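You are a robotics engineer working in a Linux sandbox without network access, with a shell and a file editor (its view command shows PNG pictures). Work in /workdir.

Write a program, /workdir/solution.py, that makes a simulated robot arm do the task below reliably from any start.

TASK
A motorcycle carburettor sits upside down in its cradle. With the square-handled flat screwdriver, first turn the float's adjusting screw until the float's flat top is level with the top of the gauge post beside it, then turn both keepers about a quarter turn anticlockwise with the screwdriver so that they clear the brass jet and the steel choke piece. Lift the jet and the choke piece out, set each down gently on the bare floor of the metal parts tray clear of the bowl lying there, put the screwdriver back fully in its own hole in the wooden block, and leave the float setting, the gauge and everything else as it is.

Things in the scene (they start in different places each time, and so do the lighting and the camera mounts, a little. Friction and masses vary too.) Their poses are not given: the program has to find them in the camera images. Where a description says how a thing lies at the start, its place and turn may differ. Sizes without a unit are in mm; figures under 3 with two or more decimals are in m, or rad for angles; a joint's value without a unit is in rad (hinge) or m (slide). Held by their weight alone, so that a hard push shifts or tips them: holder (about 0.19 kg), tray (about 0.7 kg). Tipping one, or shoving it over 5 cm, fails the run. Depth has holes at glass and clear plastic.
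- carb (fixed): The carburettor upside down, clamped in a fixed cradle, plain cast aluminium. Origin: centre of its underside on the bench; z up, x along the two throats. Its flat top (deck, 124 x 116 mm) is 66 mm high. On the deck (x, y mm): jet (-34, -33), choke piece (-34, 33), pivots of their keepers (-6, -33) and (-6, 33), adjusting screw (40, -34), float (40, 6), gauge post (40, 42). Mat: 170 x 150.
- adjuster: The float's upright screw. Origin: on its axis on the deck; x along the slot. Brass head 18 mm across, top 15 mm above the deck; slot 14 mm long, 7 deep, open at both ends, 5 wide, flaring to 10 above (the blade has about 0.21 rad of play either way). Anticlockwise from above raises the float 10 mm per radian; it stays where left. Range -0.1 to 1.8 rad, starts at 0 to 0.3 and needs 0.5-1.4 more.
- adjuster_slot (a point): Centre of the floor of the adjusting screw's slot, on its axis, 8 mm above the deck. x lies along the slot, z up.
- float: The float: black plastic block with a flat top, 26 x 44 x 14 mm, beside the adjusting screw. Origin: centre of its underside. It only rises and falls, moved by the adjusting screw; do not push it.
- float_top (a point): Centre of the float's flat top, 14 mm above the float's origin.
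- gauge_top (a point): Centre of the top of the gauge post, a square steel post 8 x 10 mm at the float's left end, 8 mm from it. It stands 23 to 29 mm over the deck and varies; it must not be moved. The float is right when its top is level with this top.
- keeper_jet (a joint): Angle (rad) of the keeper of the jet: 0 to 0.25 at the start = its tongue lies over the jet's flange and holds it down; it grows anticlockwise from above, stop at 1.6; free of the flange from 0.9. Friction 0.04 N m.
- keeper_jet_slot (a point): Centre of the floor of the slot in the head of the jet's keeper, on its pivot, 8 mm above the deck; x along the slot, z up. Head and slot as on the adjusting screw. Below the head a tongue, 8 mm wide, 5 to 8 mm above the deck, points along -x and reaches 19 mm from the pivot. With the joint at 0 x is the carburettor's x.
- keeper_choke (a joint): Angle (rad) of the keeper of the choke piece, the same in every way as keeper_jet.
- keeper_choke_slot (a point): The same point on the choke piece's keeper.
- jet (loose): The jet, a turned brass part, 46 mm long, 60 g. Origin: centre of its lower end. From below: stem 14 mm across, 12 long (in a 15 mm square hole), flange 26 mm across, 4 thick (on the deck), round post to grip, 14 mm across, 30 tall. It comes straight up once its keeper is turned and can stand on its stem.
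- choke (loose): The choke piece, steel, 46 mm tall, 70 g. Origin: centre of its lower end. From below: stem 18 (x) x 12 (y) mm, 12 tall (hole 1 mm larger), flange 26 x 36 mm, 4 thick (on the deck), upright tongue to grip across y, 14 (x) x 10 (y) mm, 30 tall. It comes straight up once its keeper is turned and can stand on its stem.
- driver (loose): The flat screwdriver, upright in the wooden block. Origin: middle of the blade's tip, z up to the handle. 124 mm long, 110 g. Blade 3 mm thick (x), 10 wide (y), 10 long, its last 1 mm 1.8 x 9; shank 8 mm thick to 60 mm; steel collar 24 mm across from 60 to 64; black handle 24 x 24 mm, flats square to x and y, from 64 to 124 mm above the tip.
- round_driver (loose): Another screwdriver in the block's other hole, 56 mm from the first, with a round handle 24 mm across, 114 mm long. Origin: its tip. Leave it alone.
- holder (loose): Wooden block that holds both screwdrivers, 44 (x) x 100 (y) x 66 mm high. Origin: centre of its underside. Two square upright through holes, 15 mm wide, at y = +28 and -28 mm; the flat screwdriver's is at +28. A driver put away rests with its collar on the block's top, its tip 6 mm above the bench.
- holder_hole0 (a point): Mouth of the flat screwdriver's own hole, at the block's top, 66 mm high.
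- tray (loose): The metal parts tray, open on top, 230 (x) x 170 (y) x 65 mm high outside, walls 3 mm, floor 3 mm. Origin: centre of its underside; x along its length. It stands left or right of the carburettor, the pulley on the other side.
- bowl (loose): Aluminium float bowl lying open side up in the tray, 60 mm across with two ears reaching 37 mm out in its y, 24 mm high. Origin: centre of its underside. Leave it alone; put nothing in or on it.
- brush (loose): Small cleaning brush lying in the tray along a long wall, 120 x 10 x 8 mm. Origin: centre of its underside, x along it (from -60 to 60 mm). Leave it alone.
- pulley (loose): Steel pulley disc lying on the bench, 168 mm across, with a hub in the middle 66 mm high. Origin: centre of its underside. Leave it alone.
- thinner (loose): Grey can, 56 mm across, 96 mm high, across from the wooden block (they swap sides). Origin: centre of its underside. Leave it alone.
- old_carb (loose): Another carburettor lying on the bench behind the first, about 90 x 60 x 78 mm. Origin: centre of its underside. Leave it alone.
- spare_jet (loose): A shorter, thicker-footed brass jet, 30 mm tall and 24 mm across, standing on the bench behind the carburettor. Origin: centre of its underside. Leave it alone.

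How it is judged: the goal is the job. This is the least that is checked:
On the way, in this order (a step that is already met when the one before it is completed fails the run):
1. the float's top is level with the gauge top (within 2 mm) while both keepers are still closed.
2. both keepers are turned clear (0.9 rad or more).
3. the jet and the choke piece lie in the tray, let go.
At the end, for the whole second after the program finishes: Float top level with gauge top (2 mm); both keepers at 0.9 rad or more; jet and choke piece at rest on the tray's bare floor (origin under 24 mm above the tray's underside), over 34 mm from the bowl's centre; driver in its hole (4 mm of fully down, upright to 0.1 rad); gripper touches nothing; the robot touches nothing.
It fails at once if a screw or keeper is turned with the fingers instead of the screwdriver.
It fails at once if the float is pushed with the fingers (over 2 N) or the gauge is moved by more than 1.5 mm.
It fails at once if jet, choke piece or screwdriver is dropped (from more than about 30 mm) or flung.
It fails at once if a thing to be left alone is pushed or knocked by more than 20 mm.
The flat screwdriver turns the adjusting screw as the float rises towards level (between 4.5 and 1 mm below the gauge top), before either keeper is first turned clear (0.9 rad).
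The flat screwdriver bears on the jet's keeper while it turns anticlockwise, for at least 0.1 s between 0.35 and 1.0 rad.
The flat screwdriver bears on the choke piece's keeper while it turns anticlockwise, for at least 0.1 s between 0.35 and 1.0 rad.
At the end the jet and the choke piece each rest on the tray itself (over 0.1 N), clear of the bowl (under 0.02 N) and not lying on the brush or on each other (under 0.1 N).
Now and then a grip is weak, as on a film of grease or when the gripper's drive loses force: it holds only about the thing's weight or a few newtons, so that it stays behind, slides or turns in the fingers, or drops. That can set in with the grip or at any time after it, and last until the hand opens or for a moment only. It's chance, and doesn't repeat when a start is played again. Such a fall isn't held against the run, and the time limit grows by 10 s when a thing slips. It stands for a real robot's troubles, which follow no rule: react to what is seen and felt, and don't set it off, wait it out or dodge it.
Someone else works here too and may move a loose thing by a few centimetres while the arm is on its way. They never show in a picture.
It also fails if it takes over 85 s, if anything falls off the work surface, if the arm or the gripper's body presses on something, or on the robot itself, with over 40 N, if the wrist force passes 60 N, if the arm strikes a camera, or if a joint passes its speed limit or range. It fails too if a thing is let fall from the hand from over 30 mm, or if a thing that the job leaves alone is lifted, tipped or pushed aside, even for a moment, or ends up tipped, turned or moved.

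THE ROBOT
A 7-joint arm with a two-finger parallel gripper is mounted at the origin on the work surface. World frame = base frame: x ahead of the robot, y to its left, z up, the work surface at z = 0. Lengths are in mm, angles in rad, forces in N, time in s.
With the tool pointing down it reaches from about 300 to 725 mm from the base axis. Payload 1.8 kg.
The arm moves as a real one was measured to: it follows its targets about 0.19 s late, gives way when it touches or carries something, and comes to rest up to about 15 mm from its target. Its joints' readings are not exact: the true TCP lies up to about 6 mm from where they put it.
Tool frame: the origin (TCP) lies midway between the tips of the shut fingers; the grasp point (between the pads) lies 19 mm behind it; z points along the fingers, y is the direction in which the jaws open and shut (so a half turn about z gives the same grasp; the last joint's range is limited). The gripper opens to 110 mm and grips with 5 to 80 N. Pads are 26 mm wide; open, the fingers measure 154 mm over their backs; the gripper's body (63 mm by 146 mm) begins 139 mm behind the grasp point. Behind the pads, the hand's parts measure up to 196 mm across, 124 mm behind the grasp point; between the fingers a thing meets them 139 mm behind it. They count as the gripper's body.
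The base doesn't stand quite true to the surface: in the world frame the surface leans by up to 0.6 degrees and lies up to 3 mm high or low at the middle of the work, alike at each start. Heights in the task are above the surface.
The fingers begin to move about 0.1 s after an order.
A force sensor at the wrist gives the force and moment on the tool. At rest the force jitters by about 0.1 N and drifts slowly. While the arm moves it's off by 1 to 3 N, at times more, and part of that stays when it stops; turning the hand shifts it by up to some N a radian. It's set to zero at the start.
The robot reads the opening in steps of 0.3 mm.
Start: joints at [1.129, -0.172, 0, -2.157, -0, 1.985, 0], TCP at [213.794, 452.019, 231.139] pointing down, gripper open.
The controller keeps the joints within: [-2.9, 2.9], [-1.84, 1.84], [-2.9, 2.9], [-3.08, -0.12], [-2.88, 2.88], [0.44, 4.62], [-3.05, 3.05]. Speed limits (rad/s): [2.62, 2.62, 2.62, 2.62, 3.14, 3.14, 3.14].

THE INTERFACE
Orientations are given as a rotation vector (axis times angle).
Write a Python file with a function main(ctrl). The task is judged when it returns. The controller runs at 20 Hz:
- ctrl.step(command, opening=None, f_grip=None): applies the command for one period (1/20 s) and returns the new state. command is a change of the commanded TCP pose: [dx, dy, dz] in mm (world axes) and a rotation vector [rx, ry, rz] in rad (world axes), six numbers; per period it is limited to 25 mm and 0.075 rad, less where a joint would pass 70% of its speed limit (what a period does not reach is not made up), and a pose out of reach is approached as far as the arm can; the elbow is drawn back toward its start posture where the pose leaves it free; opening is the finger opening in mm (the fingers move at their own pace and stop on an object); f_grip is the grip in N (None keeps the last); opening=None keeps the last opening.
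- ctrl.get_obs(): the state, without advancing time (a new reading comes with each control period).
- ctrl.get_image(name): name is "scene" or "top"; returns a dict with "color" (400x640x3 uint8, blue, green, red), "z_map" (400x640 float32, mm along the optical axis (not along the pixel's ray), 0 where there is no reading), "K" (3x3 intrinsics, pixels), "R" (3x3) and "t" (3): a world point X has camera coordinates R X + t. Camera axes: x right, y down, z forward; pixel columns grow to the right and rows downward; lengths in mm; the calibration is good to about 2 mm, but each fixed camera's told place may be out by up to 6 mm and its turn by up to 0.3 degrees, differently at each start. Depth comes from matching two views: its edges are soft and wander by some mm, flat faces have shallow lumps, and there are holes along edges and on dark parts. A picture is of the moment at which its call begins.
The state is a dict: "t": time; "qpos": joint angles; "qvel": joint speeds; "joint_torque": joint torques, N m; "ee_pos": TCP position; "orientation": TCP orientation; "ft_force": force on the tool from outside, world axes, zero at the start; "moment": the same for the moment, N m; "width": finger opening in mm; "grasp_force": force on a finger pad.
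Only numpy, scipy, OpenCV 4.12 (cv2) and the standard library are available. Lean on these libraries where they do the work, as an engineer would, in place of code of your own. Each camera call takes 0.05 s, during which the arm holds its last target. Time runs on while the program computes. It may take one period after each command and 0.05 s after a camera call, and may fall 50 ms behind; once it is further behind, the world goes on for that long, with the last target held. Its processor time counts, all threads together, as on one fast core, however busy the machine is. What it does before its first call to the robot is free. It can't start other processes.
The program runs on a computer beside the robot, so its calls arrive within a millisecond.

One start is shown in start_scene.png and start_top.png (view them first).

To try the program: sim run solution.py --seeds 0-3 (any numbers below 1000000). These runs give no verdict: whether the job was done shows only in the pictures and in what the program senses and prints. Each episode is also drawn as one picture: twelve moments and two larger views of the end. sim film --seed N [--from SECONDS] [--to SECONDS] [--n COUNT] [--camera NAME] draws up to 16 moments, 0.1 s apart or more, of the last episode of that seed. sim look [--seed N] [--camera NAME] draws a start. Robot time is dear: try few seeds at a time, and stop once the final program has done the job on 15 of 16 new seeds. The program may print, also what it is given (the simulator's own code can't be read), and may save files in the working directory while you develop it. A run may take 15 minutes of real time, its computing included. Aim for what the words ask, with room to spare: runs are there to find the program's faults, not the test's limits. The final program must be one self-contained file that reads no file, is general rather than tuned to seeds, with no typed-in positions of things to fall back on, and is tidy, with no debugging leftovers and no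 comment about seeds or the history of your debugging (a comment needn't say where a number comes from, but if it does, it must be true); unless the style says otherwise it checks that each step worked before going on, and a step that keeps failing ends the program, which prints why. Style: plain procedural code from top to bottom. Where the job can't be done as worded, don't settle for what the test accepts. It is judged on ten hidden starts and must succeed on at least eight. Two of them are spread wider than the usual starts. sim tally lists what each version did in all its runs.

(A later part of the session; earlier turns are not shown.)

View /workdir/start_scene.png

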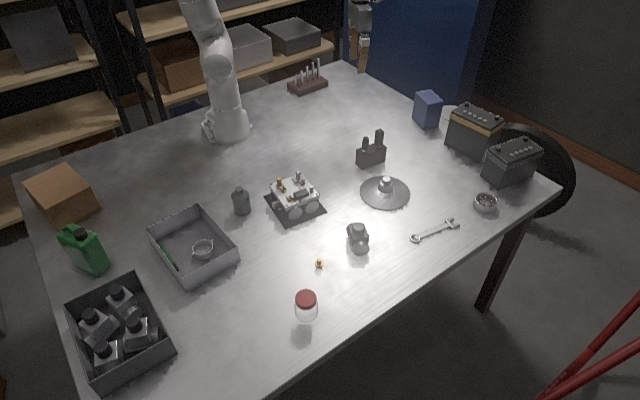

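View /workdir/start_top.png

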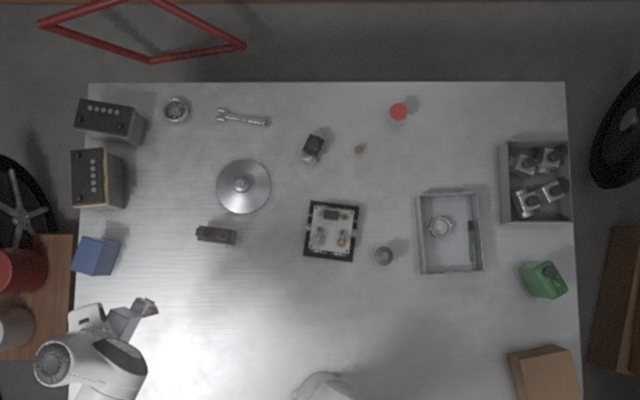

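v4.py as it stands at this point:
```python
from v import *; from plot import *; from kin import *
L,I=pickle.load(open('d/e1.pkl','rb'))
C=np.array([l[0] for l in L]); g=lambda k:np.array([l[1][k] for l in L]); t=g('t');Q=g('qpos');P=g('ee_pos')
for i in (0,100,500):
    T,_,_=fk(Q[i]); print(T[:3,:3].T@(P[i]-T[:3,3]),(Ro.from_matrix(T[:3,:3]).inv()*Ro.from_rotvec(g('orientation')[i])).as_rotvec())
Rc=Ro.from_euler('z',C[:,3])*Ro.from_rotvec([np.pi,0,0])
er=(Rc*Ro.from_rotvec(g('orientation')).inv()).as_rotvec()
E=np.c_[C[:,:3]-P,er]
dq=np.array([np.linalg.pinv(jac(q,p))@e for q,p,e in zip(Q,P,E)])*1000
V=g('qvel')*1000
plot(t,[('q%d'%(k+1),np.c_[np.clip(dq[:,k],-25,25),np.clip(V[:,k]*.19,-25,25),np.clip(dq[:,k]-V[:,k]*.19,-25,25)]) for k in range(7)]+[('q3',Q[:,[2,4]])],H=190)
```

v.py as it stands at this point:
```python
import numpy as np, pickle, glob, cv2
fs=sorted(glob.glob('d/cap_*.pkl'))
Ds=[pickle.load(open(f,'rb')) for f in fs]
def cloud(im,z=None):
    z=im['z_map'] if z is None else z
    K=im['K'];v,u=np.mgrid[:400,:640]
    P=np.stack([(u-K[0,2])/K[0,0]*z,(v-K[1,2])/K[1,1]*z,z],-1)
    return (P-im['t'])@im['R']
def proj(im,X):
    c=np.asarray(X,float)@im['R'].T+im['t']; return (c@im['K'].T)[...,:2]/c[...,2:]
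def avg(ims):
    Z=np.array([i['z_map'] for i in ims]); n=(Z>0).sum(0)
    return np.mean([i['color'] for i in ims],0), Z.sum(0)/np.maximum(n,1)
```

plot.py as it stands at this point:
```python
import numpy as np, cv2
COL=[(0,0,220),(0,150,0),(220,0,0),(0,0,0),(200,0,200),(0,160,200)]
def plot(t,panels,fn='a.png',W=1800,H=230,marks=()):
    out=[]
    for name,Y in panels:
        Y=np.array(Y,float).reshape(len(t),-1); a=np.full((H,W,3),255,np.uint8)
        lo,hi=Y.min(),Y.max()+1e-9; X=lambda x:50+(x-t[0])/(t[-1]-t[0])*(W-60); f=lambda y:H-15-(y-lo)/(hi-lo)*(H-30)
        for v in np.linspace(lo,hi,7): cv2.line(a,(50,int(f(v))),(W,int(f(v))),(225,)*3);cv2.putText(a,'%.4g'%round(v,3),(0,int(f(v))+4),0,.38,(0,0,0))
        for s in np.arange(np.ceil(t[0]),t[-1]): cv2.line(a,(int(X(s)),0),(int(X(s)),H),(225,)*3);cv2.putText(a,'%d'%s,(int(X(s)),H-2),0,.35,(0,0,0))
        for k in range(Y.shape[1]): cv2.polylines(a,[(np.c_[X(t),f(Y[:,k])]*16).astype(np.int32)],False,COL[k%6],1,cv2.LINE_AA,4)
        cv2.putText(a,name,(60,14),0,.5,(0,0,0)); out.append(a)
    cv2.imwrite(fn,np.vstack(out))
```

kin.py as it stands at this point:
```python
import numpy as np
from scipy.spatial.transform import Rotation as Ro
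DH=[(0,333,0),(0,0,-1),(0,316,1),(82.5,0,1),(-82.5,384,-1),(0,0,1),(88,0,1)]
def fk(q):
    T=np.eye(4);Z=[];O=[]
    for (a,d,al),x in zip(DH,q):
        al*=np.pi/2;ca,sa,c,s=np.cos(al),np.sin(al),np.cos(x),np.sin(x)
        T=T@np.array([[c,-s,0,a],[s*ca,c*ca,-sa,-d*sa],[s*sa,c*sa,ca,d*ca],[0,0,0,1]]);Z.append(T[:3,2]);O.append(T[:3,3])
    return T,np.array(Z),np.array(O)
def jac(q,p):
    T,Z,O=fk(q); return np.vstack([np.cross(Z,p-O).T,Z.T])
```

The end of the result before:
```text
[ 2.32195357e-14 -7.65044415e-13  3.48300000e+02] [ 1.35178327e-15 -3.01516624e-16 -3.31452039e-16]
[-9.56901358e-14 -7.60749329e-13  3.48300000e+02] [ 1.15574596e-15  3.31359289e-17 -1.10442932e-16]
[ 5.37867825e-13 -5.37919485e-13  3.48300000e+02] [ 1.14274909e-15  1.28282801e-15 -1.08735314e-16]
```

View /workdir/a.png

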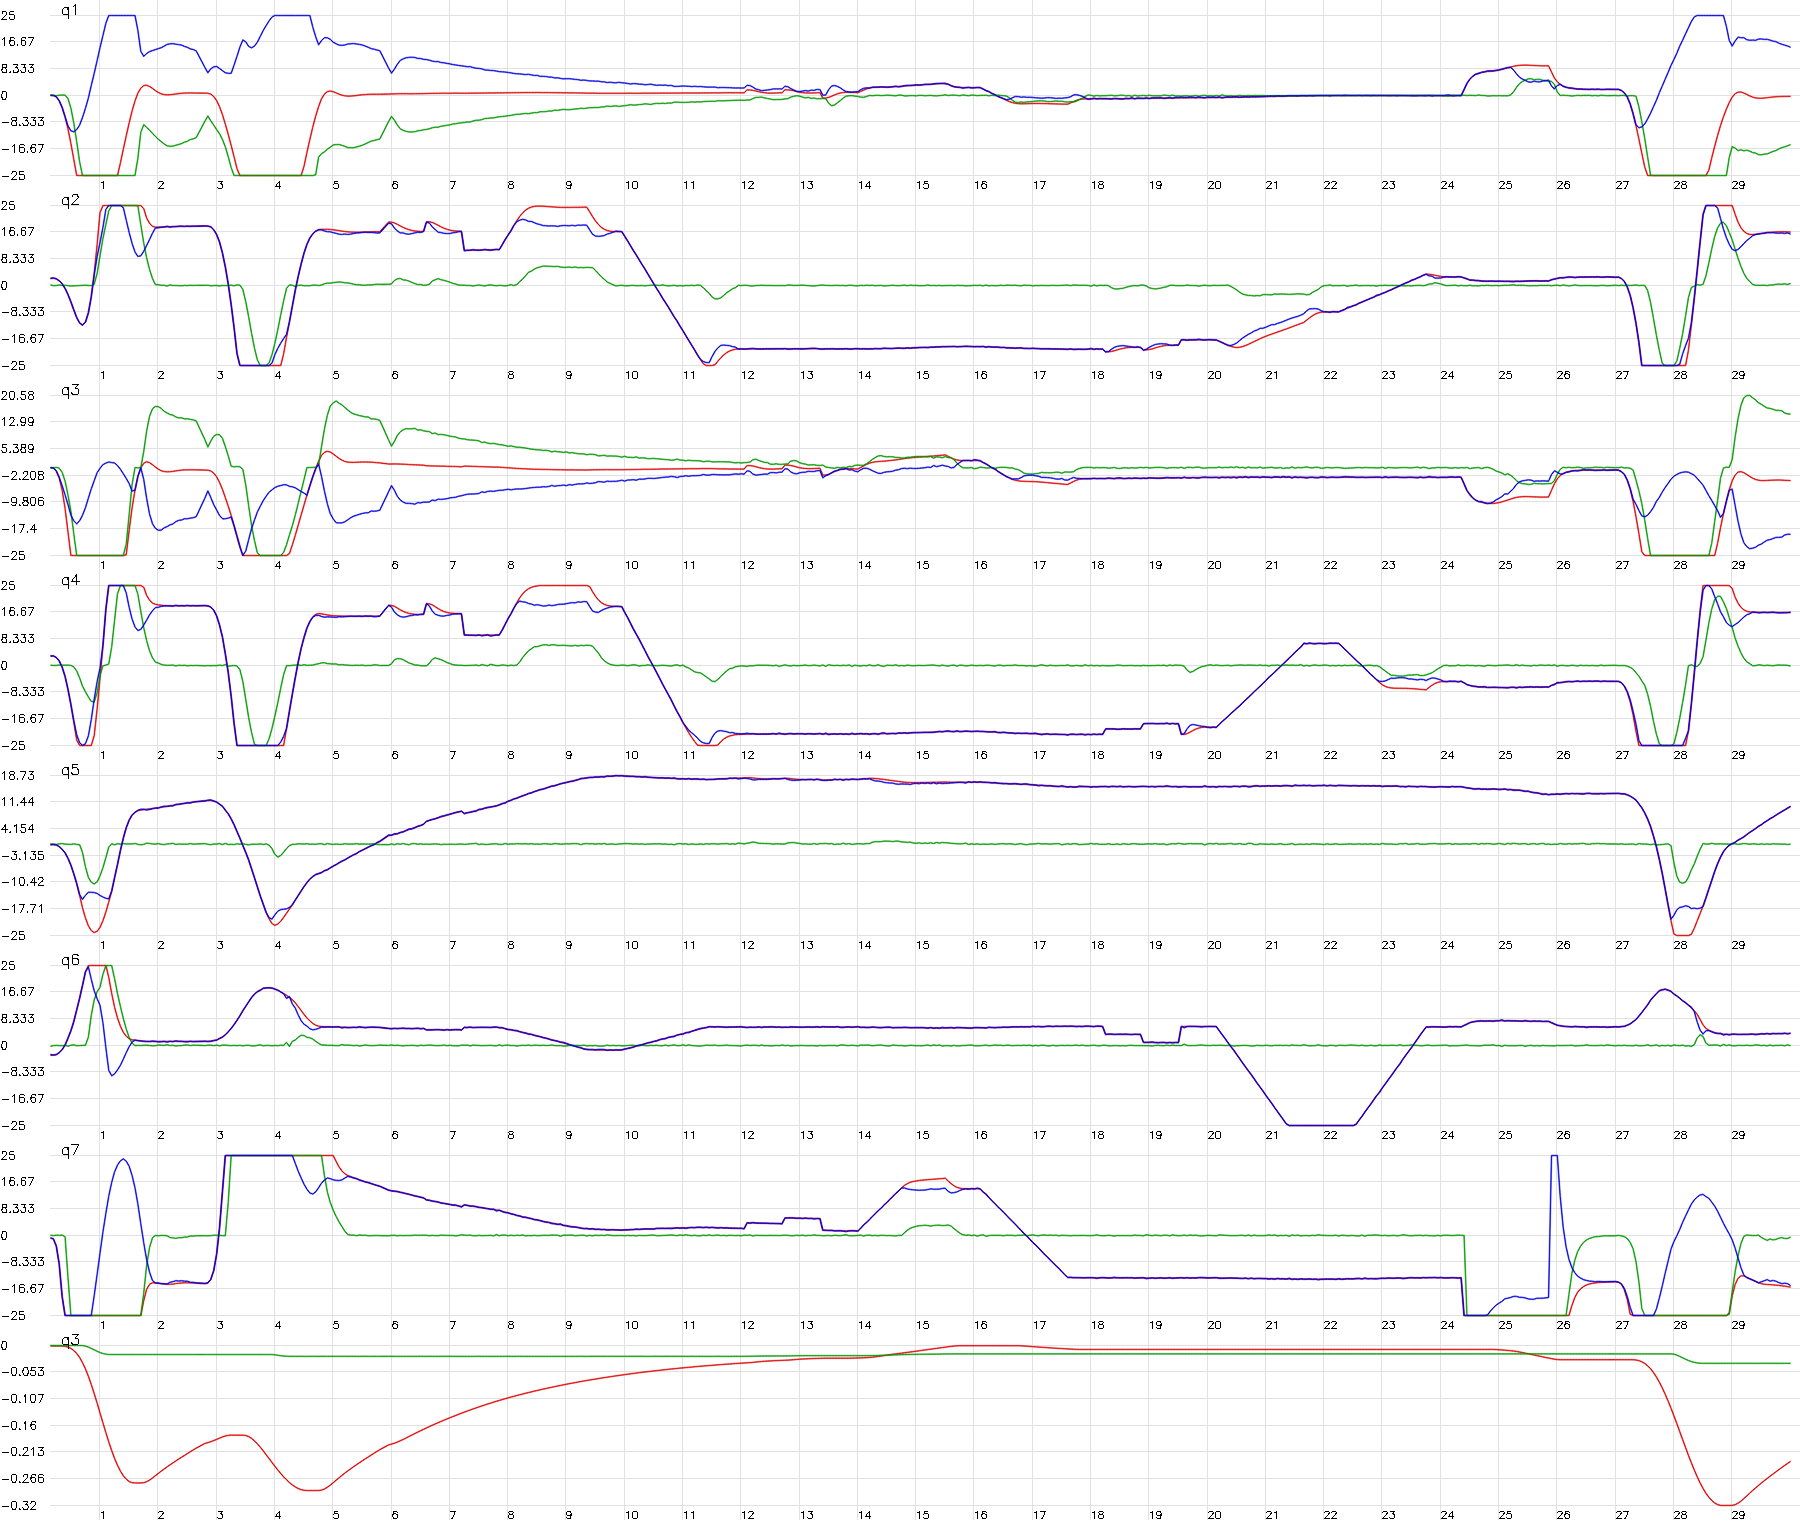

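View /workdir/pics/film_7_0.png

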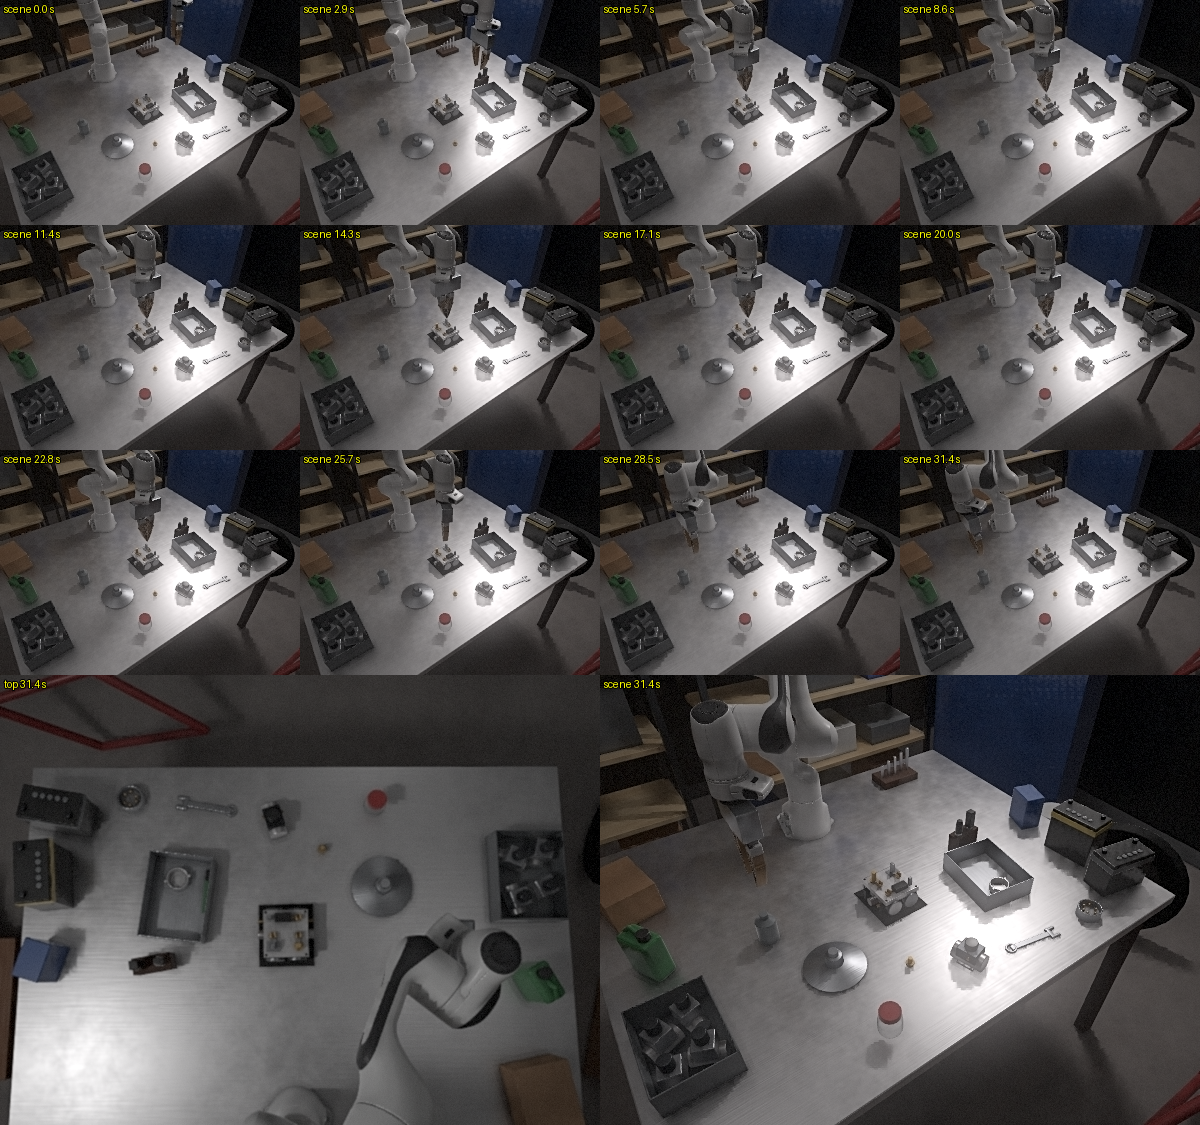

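```bash
cd /workdir; cat >> v4.py <<'E'
Kq=np.diag([40,30,50,25,35,25,10.])
S=np.diag([1e-3]*3+[1]*3)
Js=np.array([S@jac(q,p) for q,p in zip(Q,P)])
pan=[[] for k in range(7)]
for kx in (400,750):
    Kx=np.diag([kx]*3+[15]*3)
    tau=np.array([(J.T@Kx@J+Kq)@(d-v*.19)/1000 for J,d,v in zip(Js,dq,V)])
    for k in range(7): pan[k].append(np.clip(tau[:,k],-2,2))
plot(t,[('q%d'%(k+1),np.c_[pan[k][0],pan[k][1],np.clip(V[:,k]/20,-.3,.3)]) for k in range(7)],H=200)
E
python3 v4.py
```

View /workdir/a.png

```text
[ 2.32195357e-14 -7.65044415e-13  3.48300000e+02] [ 1.35178327e-15 -3.01516624e-16 -3.31452039e-16]
[-9.56901358e-14 -7.60749329e-13  3.48300000e+02] [ 1.15574596e-15  3.31359289e-17 -1.10442932e-16]
[ 5.37867825e-13 -5.37919485e-13  3.48300000e+02] [ 1.14274909e-15  1.28282801e-15 -1.08735314e-16]
```

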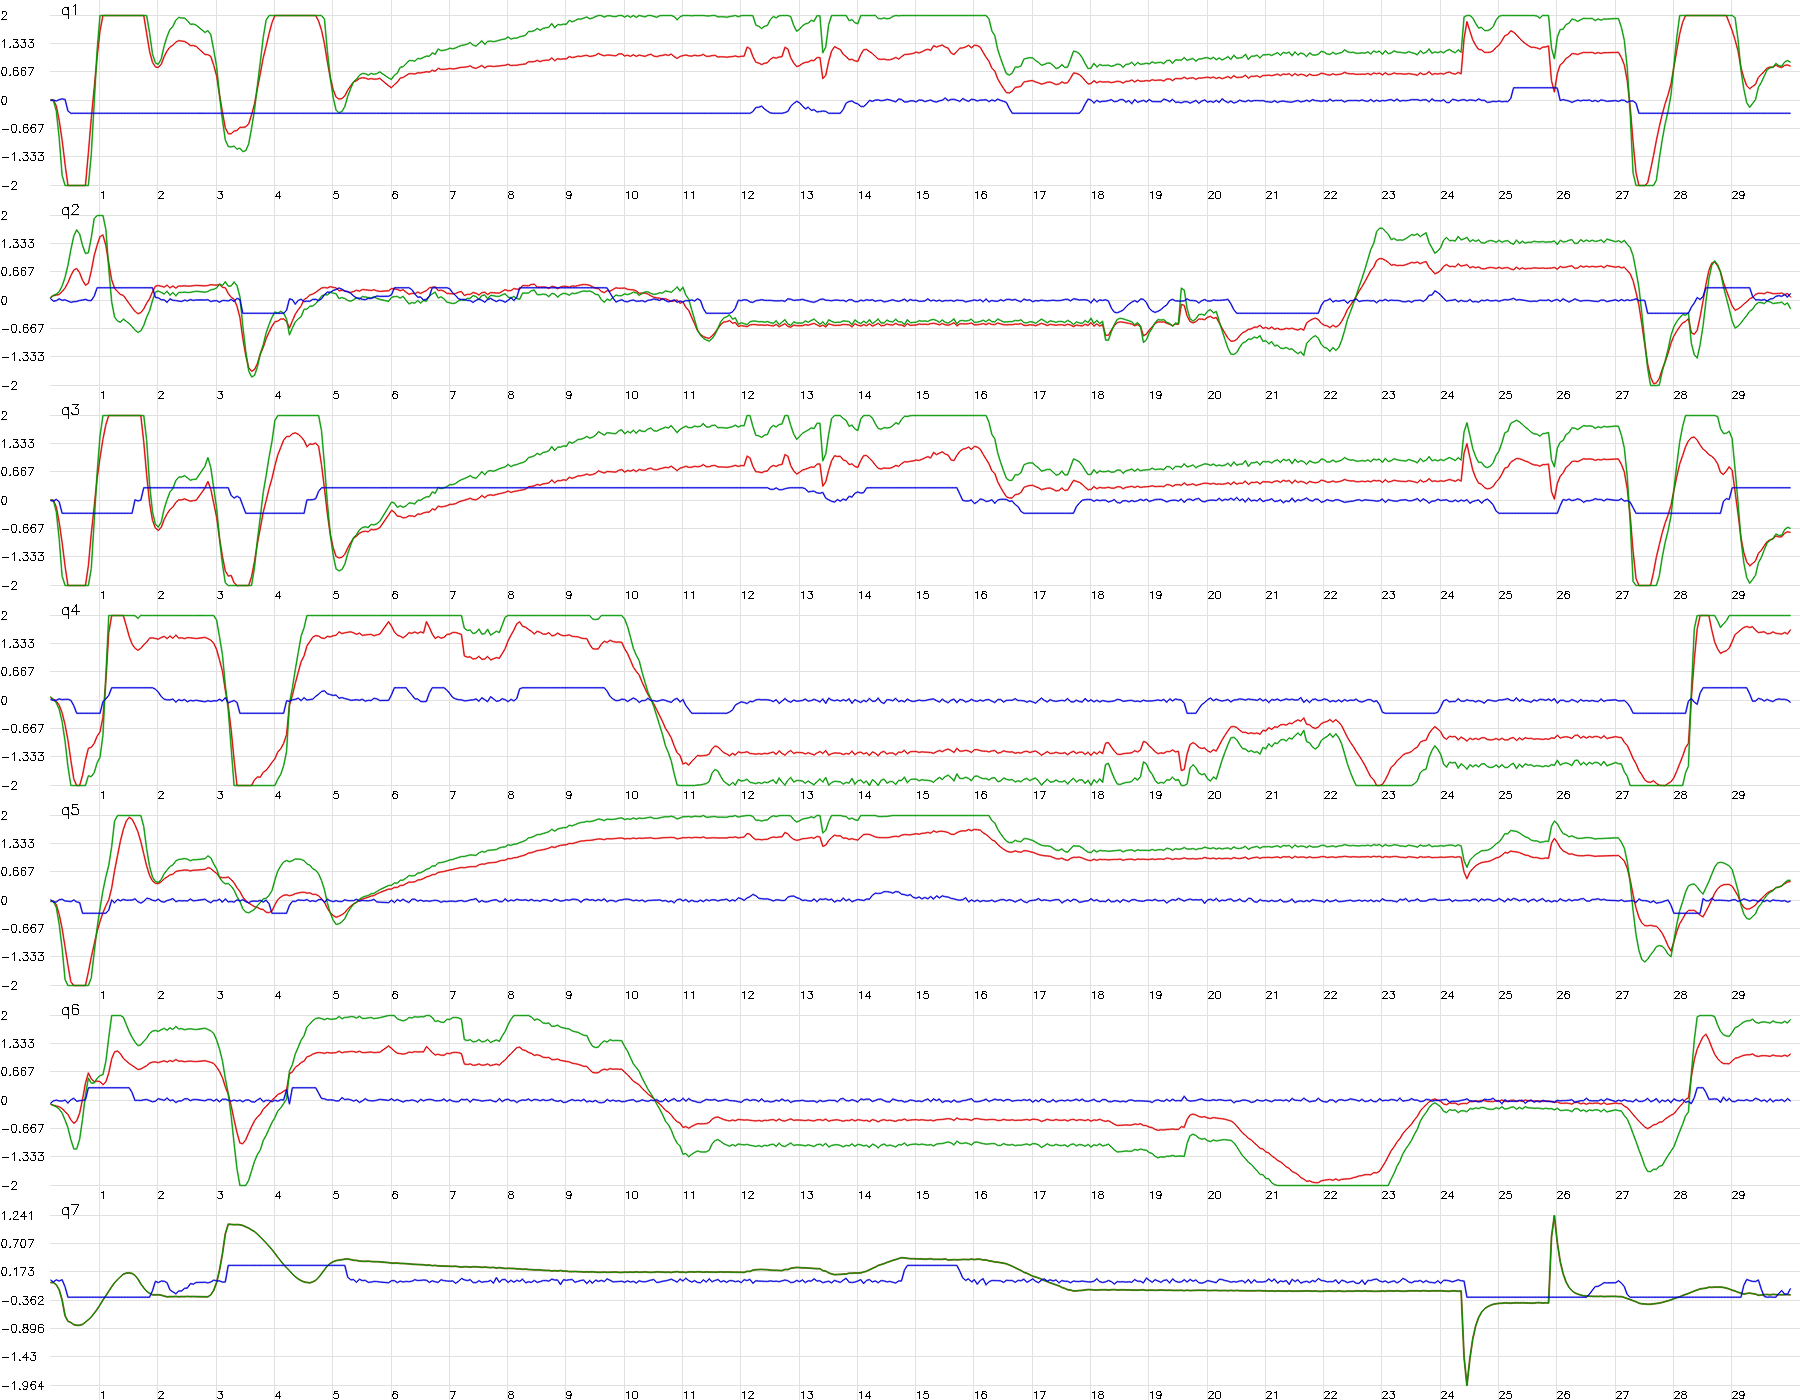

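```bash
cd /workdir; cat > v5.py <<'E'
from v import *; from plot import *; from kin import *
from scipy.optimize import least_squares
L,I=pickle.load(open('d/e1.pkl','rb'))
C=np.array([l[0] for l in L]); g=lambda k:np.array([l[1][k] for l in L]); t=g('t');Q=g('qpos');P=g('ee_pos');V=g('qvel')
C[:,:3]+=np.array([213.794,452.019,231.139])-I[0][0]['ee_pos']
Rc=Ro.from_euler('z',C[:,3])*Ro.from_rotvec([np.pi,0,0])
er=(Rc*Ro.from_rotvec(g('orientation')).inv()).as_rotvec()
E=np.c_[C[:,:3]-P,er]
dq=np.array([np.linalg.pinv(jac(q,p))@e for q,p,e in zip(Q,P,E)])
S=np.diag([1e-3]*3+[1]*3)
Js=np.array([S@jac(q,p+[0,0,241.3]) for q,p in zip(Q,P)])
Kq=np.diag([40,30,50,25,35,25,10.]);Dq=np.diag([4,6,5,5,3,2,1.]);Dx=np.diag([37]*3+[2]*3)
pan=[[] for k in range(7)]
for kx in (400,750):
    Kx=np.diag([kx]*3+[15]*3)
    tau=np.array([(J.T@Kx@J+Kq)@(d-v*.04)-(J.T@Dx@J+Dq)@v for J,d,v in zip(Js,dq,V)])
    for k in range(7): pan[k].append(np.clip(tau[:,k],-2,2))
plot(t,[('q%d'%(k+1),np.c_[pan[k][0],pan[k][1],np.clip(V[:,k]*50,-.3,.3)]) for k in range(7)],H=200)
np.set_printoptions(precision=2,suppress=True,linewidth=150)
for a,b in((11.9,13.9),(24.2,25)):
  for i in np.where((t>a)&(t<b))[0]: print(round(t[i],2),C[i],P[i],er[i]*1000)
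E
python3 v5.py
```

View /workdir/a.png

```text
11.95 [519.37  -0.32 199.09   0.  ] [525.2   -5.22 199.19] [ 16.72  -4.03 -10.02]
12.0 [519.37  -0.32 199.09   0.  ] [525.18  -5.21 199.18] [ 16.72  -4.05 -10.  ]
12.05 [519.37  -0.32 199.09   0.  ] [525.17  -5.22 199.17] [16.73 -4.06 -9.99]
12.1 [519.37   0.68 199.09   0.  ] [525.16  -5.21 199.16] [16.71 -4.09 -9.95]
12.15 [519.37   0.68 199.09   0.  ] [525.14  -5.2  199.13] [16.71 -4.16 -9.97]
12.2 [519.37   0.68 199.09   0.  ] [525.13  -5.07 199.13] [ 16.65  -4.16 -10.1 ]
12.25 [519.37   0.68 199.09   0.  ] [525.13  -4.83 199.13] [ 16.55  -4.15 -10.44]
12.3 [519.37   0.68 199.09   0.  ] [525.13  -4.57 199.12] [ 16.51  -4.18 -10.85]
12.35 [519.37   0.68 199.09   0.  ] [525.14  -4.36 199.13] [ 16.46  -4.15 -11.15]
12.4 [519.37   0.68 199.09   0.  ] [525.13  -4.19 199.11] [ 16.44  -4.17 -11.43]
12.45 [519.37   0.68 199.09   0.  ] [525.14  -4.1  199.13] [ 16.43  -4.13 -11.57]
12.5 [519.37   0.68 199.09   0.  ] [525.13  -4.08 199.13] [ 16.44  -4.14 -11.6 ]
12.55 [519.37   0.68 199.09   0.  ] [525.13  -4.08 199.12] [ 16.44  -4.16 -11.57]
12.6 [519.37   0.68 199.09   0.  ] [525.13  -4.12 199.13] [ 16.45  -4.15 -11.49]
12.65 [519.37   0.68 199.09   0.  ] [525.13  -4.16 199.13] [ 16.44  -4.15 -11.39]
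12.7 [519.37   0.68 199.09   0.  ] [525.13  -4.2  199.13] [ 16.46  -4.16 -11.32]
12.75 [519.37   1.68 199.09   0.  ] [525.13  -4.23 199.13] [ 16.45  -4.15 -11.26]
12.8 [519.37   1.68 199.09   0.  ] [525.13  -4.22 199.13] [ 16.44  -4.14 -11.24]
12.85 [519.37   1.68 199.09   0.  ] [525.14  -4.09 199.13] [ 16.36  -4.13 -11.37]
12.9 [519.37   1.68 199.09   0.  ] [525.14  -3.87 199.13] [ 16.28  -4.14 -11.66]
12.95 [519.37   1.68 199.09   0.  ] [525.13  -3.59 199.13] [ 16.23  -4.14 -12.09]
13.0 [519.37   1.68 199.09   0.  ] [525.14  -3.37 199.13] [ 16.19  -4.14 -12.46]
13.05 [519.37   1.68 199.09   0.  ] [525.13  -3.21 199.13] [ 16.18  -4.13 -12.73]
13.1 [519.37   1.68 199.09   0.  ] [525.13  -3.11 199.13] [ 16.16  -4.14 -12.87]
13.15 [519.37   1.68 199.09   0.  ] [525.13  -3.08 199.13] [ 16.16  -4.15 -12.92]
13.2 [519.37   1.68 199.09   0.  ] [525.15  -3.08 199.14] [ 16.16  -4.1  -12.93]
13.25 [519.37   1.68 199.09   0.  ] [525.14  -3.1  199.13] [ 16.17  -4.13 -12.86]
13.3 [519.37   1.68 199.09   0.  ] [525.14  -3.17 199.14] [ 16.17  -4.11 -12.73]
13.35 [519.37   1.68 199.09   0.  ] [525.14  -3.21 199.13] [ 16.18  -4.14 -12.66]
13.4 [519.37  -0.32 199.09   0.  ] [525.14  -3.24 199.14] [ 16.19  -4.13 -12.59]
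13.45 [519.37  -0.32 199.09   0.  ] [525.14  -3.29 199.13] [ 16.19  -4.13 -12.51]
13.5 [519.37  -0.32 199.09   0.  ] [525.14  -3.51 199.13] [ 16.18  -4.13 -12.07]
13.55 [519.37  -0.32 199.09   0.  ] [525.13  -3.9  199.13] [ 16.19  -4.16 -11.33]
13.6 [519.37  -0.32 199.09   0.  ] [525.13  -4.35 199.14] [ 16.19  -4.14 -10.49]
13.65 [519.37  -0.32 199.09   0.  ] [525.13  -4.72 199.14] [16.17 -4.16 -9.75]
13.7 [519.37  -0.32 199.09   0.  ] [525.12  -4.98 199.12] [16.18 -4.17 -9.26]
13.75 [519.37  -0.32 199.09   0.  ] [525.12  -5.15 199.13] [16.16 -4.17 -8.94]
13.8 [519.37  -0.32 199.09   0.  ] [525.12  -5.23 199.13] [16.18 -4.16 -8.78]
13.85 [519.37  -0.32 199.09   0.  ] [525.11  -5.23 199.12] [16.2  -4.19 -8.81]
24.25 [519.37  -0.32 199.09   0.  ] [520.64  -2.82 203.28] [14.13  2.11  3.34]
24.3 [519.37  -0.32 199.09   0.  ] [520.65  -2.83 203.28] [14.13  2.12  3.38]
24.35 [519.37  -0.32 199.09   0.  ] [520.63  -2.83 203.27] [14.12  2.08  3.37]
24.4 [519.37  -0.32 199.09   0.05] [520.64  -2.83 203.28] [14.08  2.46 53.34]
24.45 [519.37  -0.32 199.09   0.1 ] [520.65  -2.83 203.29] [ 14.02   2.82 101.72]
24.5 [519.37  -0.32 199.09   0.15] [520.63  -2.84 203.26] [ 13.98   3.01 137.12]
24.55 [519.37  -0.32 199.09   0.2 ] [520.63  -2.83 203.27] [ 13.93   3.2  160.18]
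24.6 [519.37  -0.32 199.09   0.25] [520.64  -2.82 203.28] [ 13.91   3.32 175.1 ]
24.65 [519.37  -0.32 199.09   0.3 ] [520.65  -2.83 203.28] [ 13.89   3.4  184.84]
24.7 [519.37  -0.32 199.09   0.35] [520.64  -2.83 203.29] [ 13.89   3.45 191.11]
24.75 [519.37  -0.32 199.09   0.4 ] [520.64  -2.83 203.27] [ 13.89   3.44 195.21]
24.8 [519.37  -0.32 199.09   0.45] [520.63  -2.84 203.28] [ 13.88   3.47 197.9 ]
24.85 [519.37  -0.32 199.09   0.5 ] [520.64  -2.83 203.28] [ 13.88   3.48 199.62]
24.9 [519.37  -0.32 199.09   0.55] [520.63  -2.88 203.27] [ 13.87   3.48 200.81]
24.95 [519.37  -0.32 199.09   0.6 ] [520.65  -2.98 203.29] [ 13.84   3.53 201.67]
```

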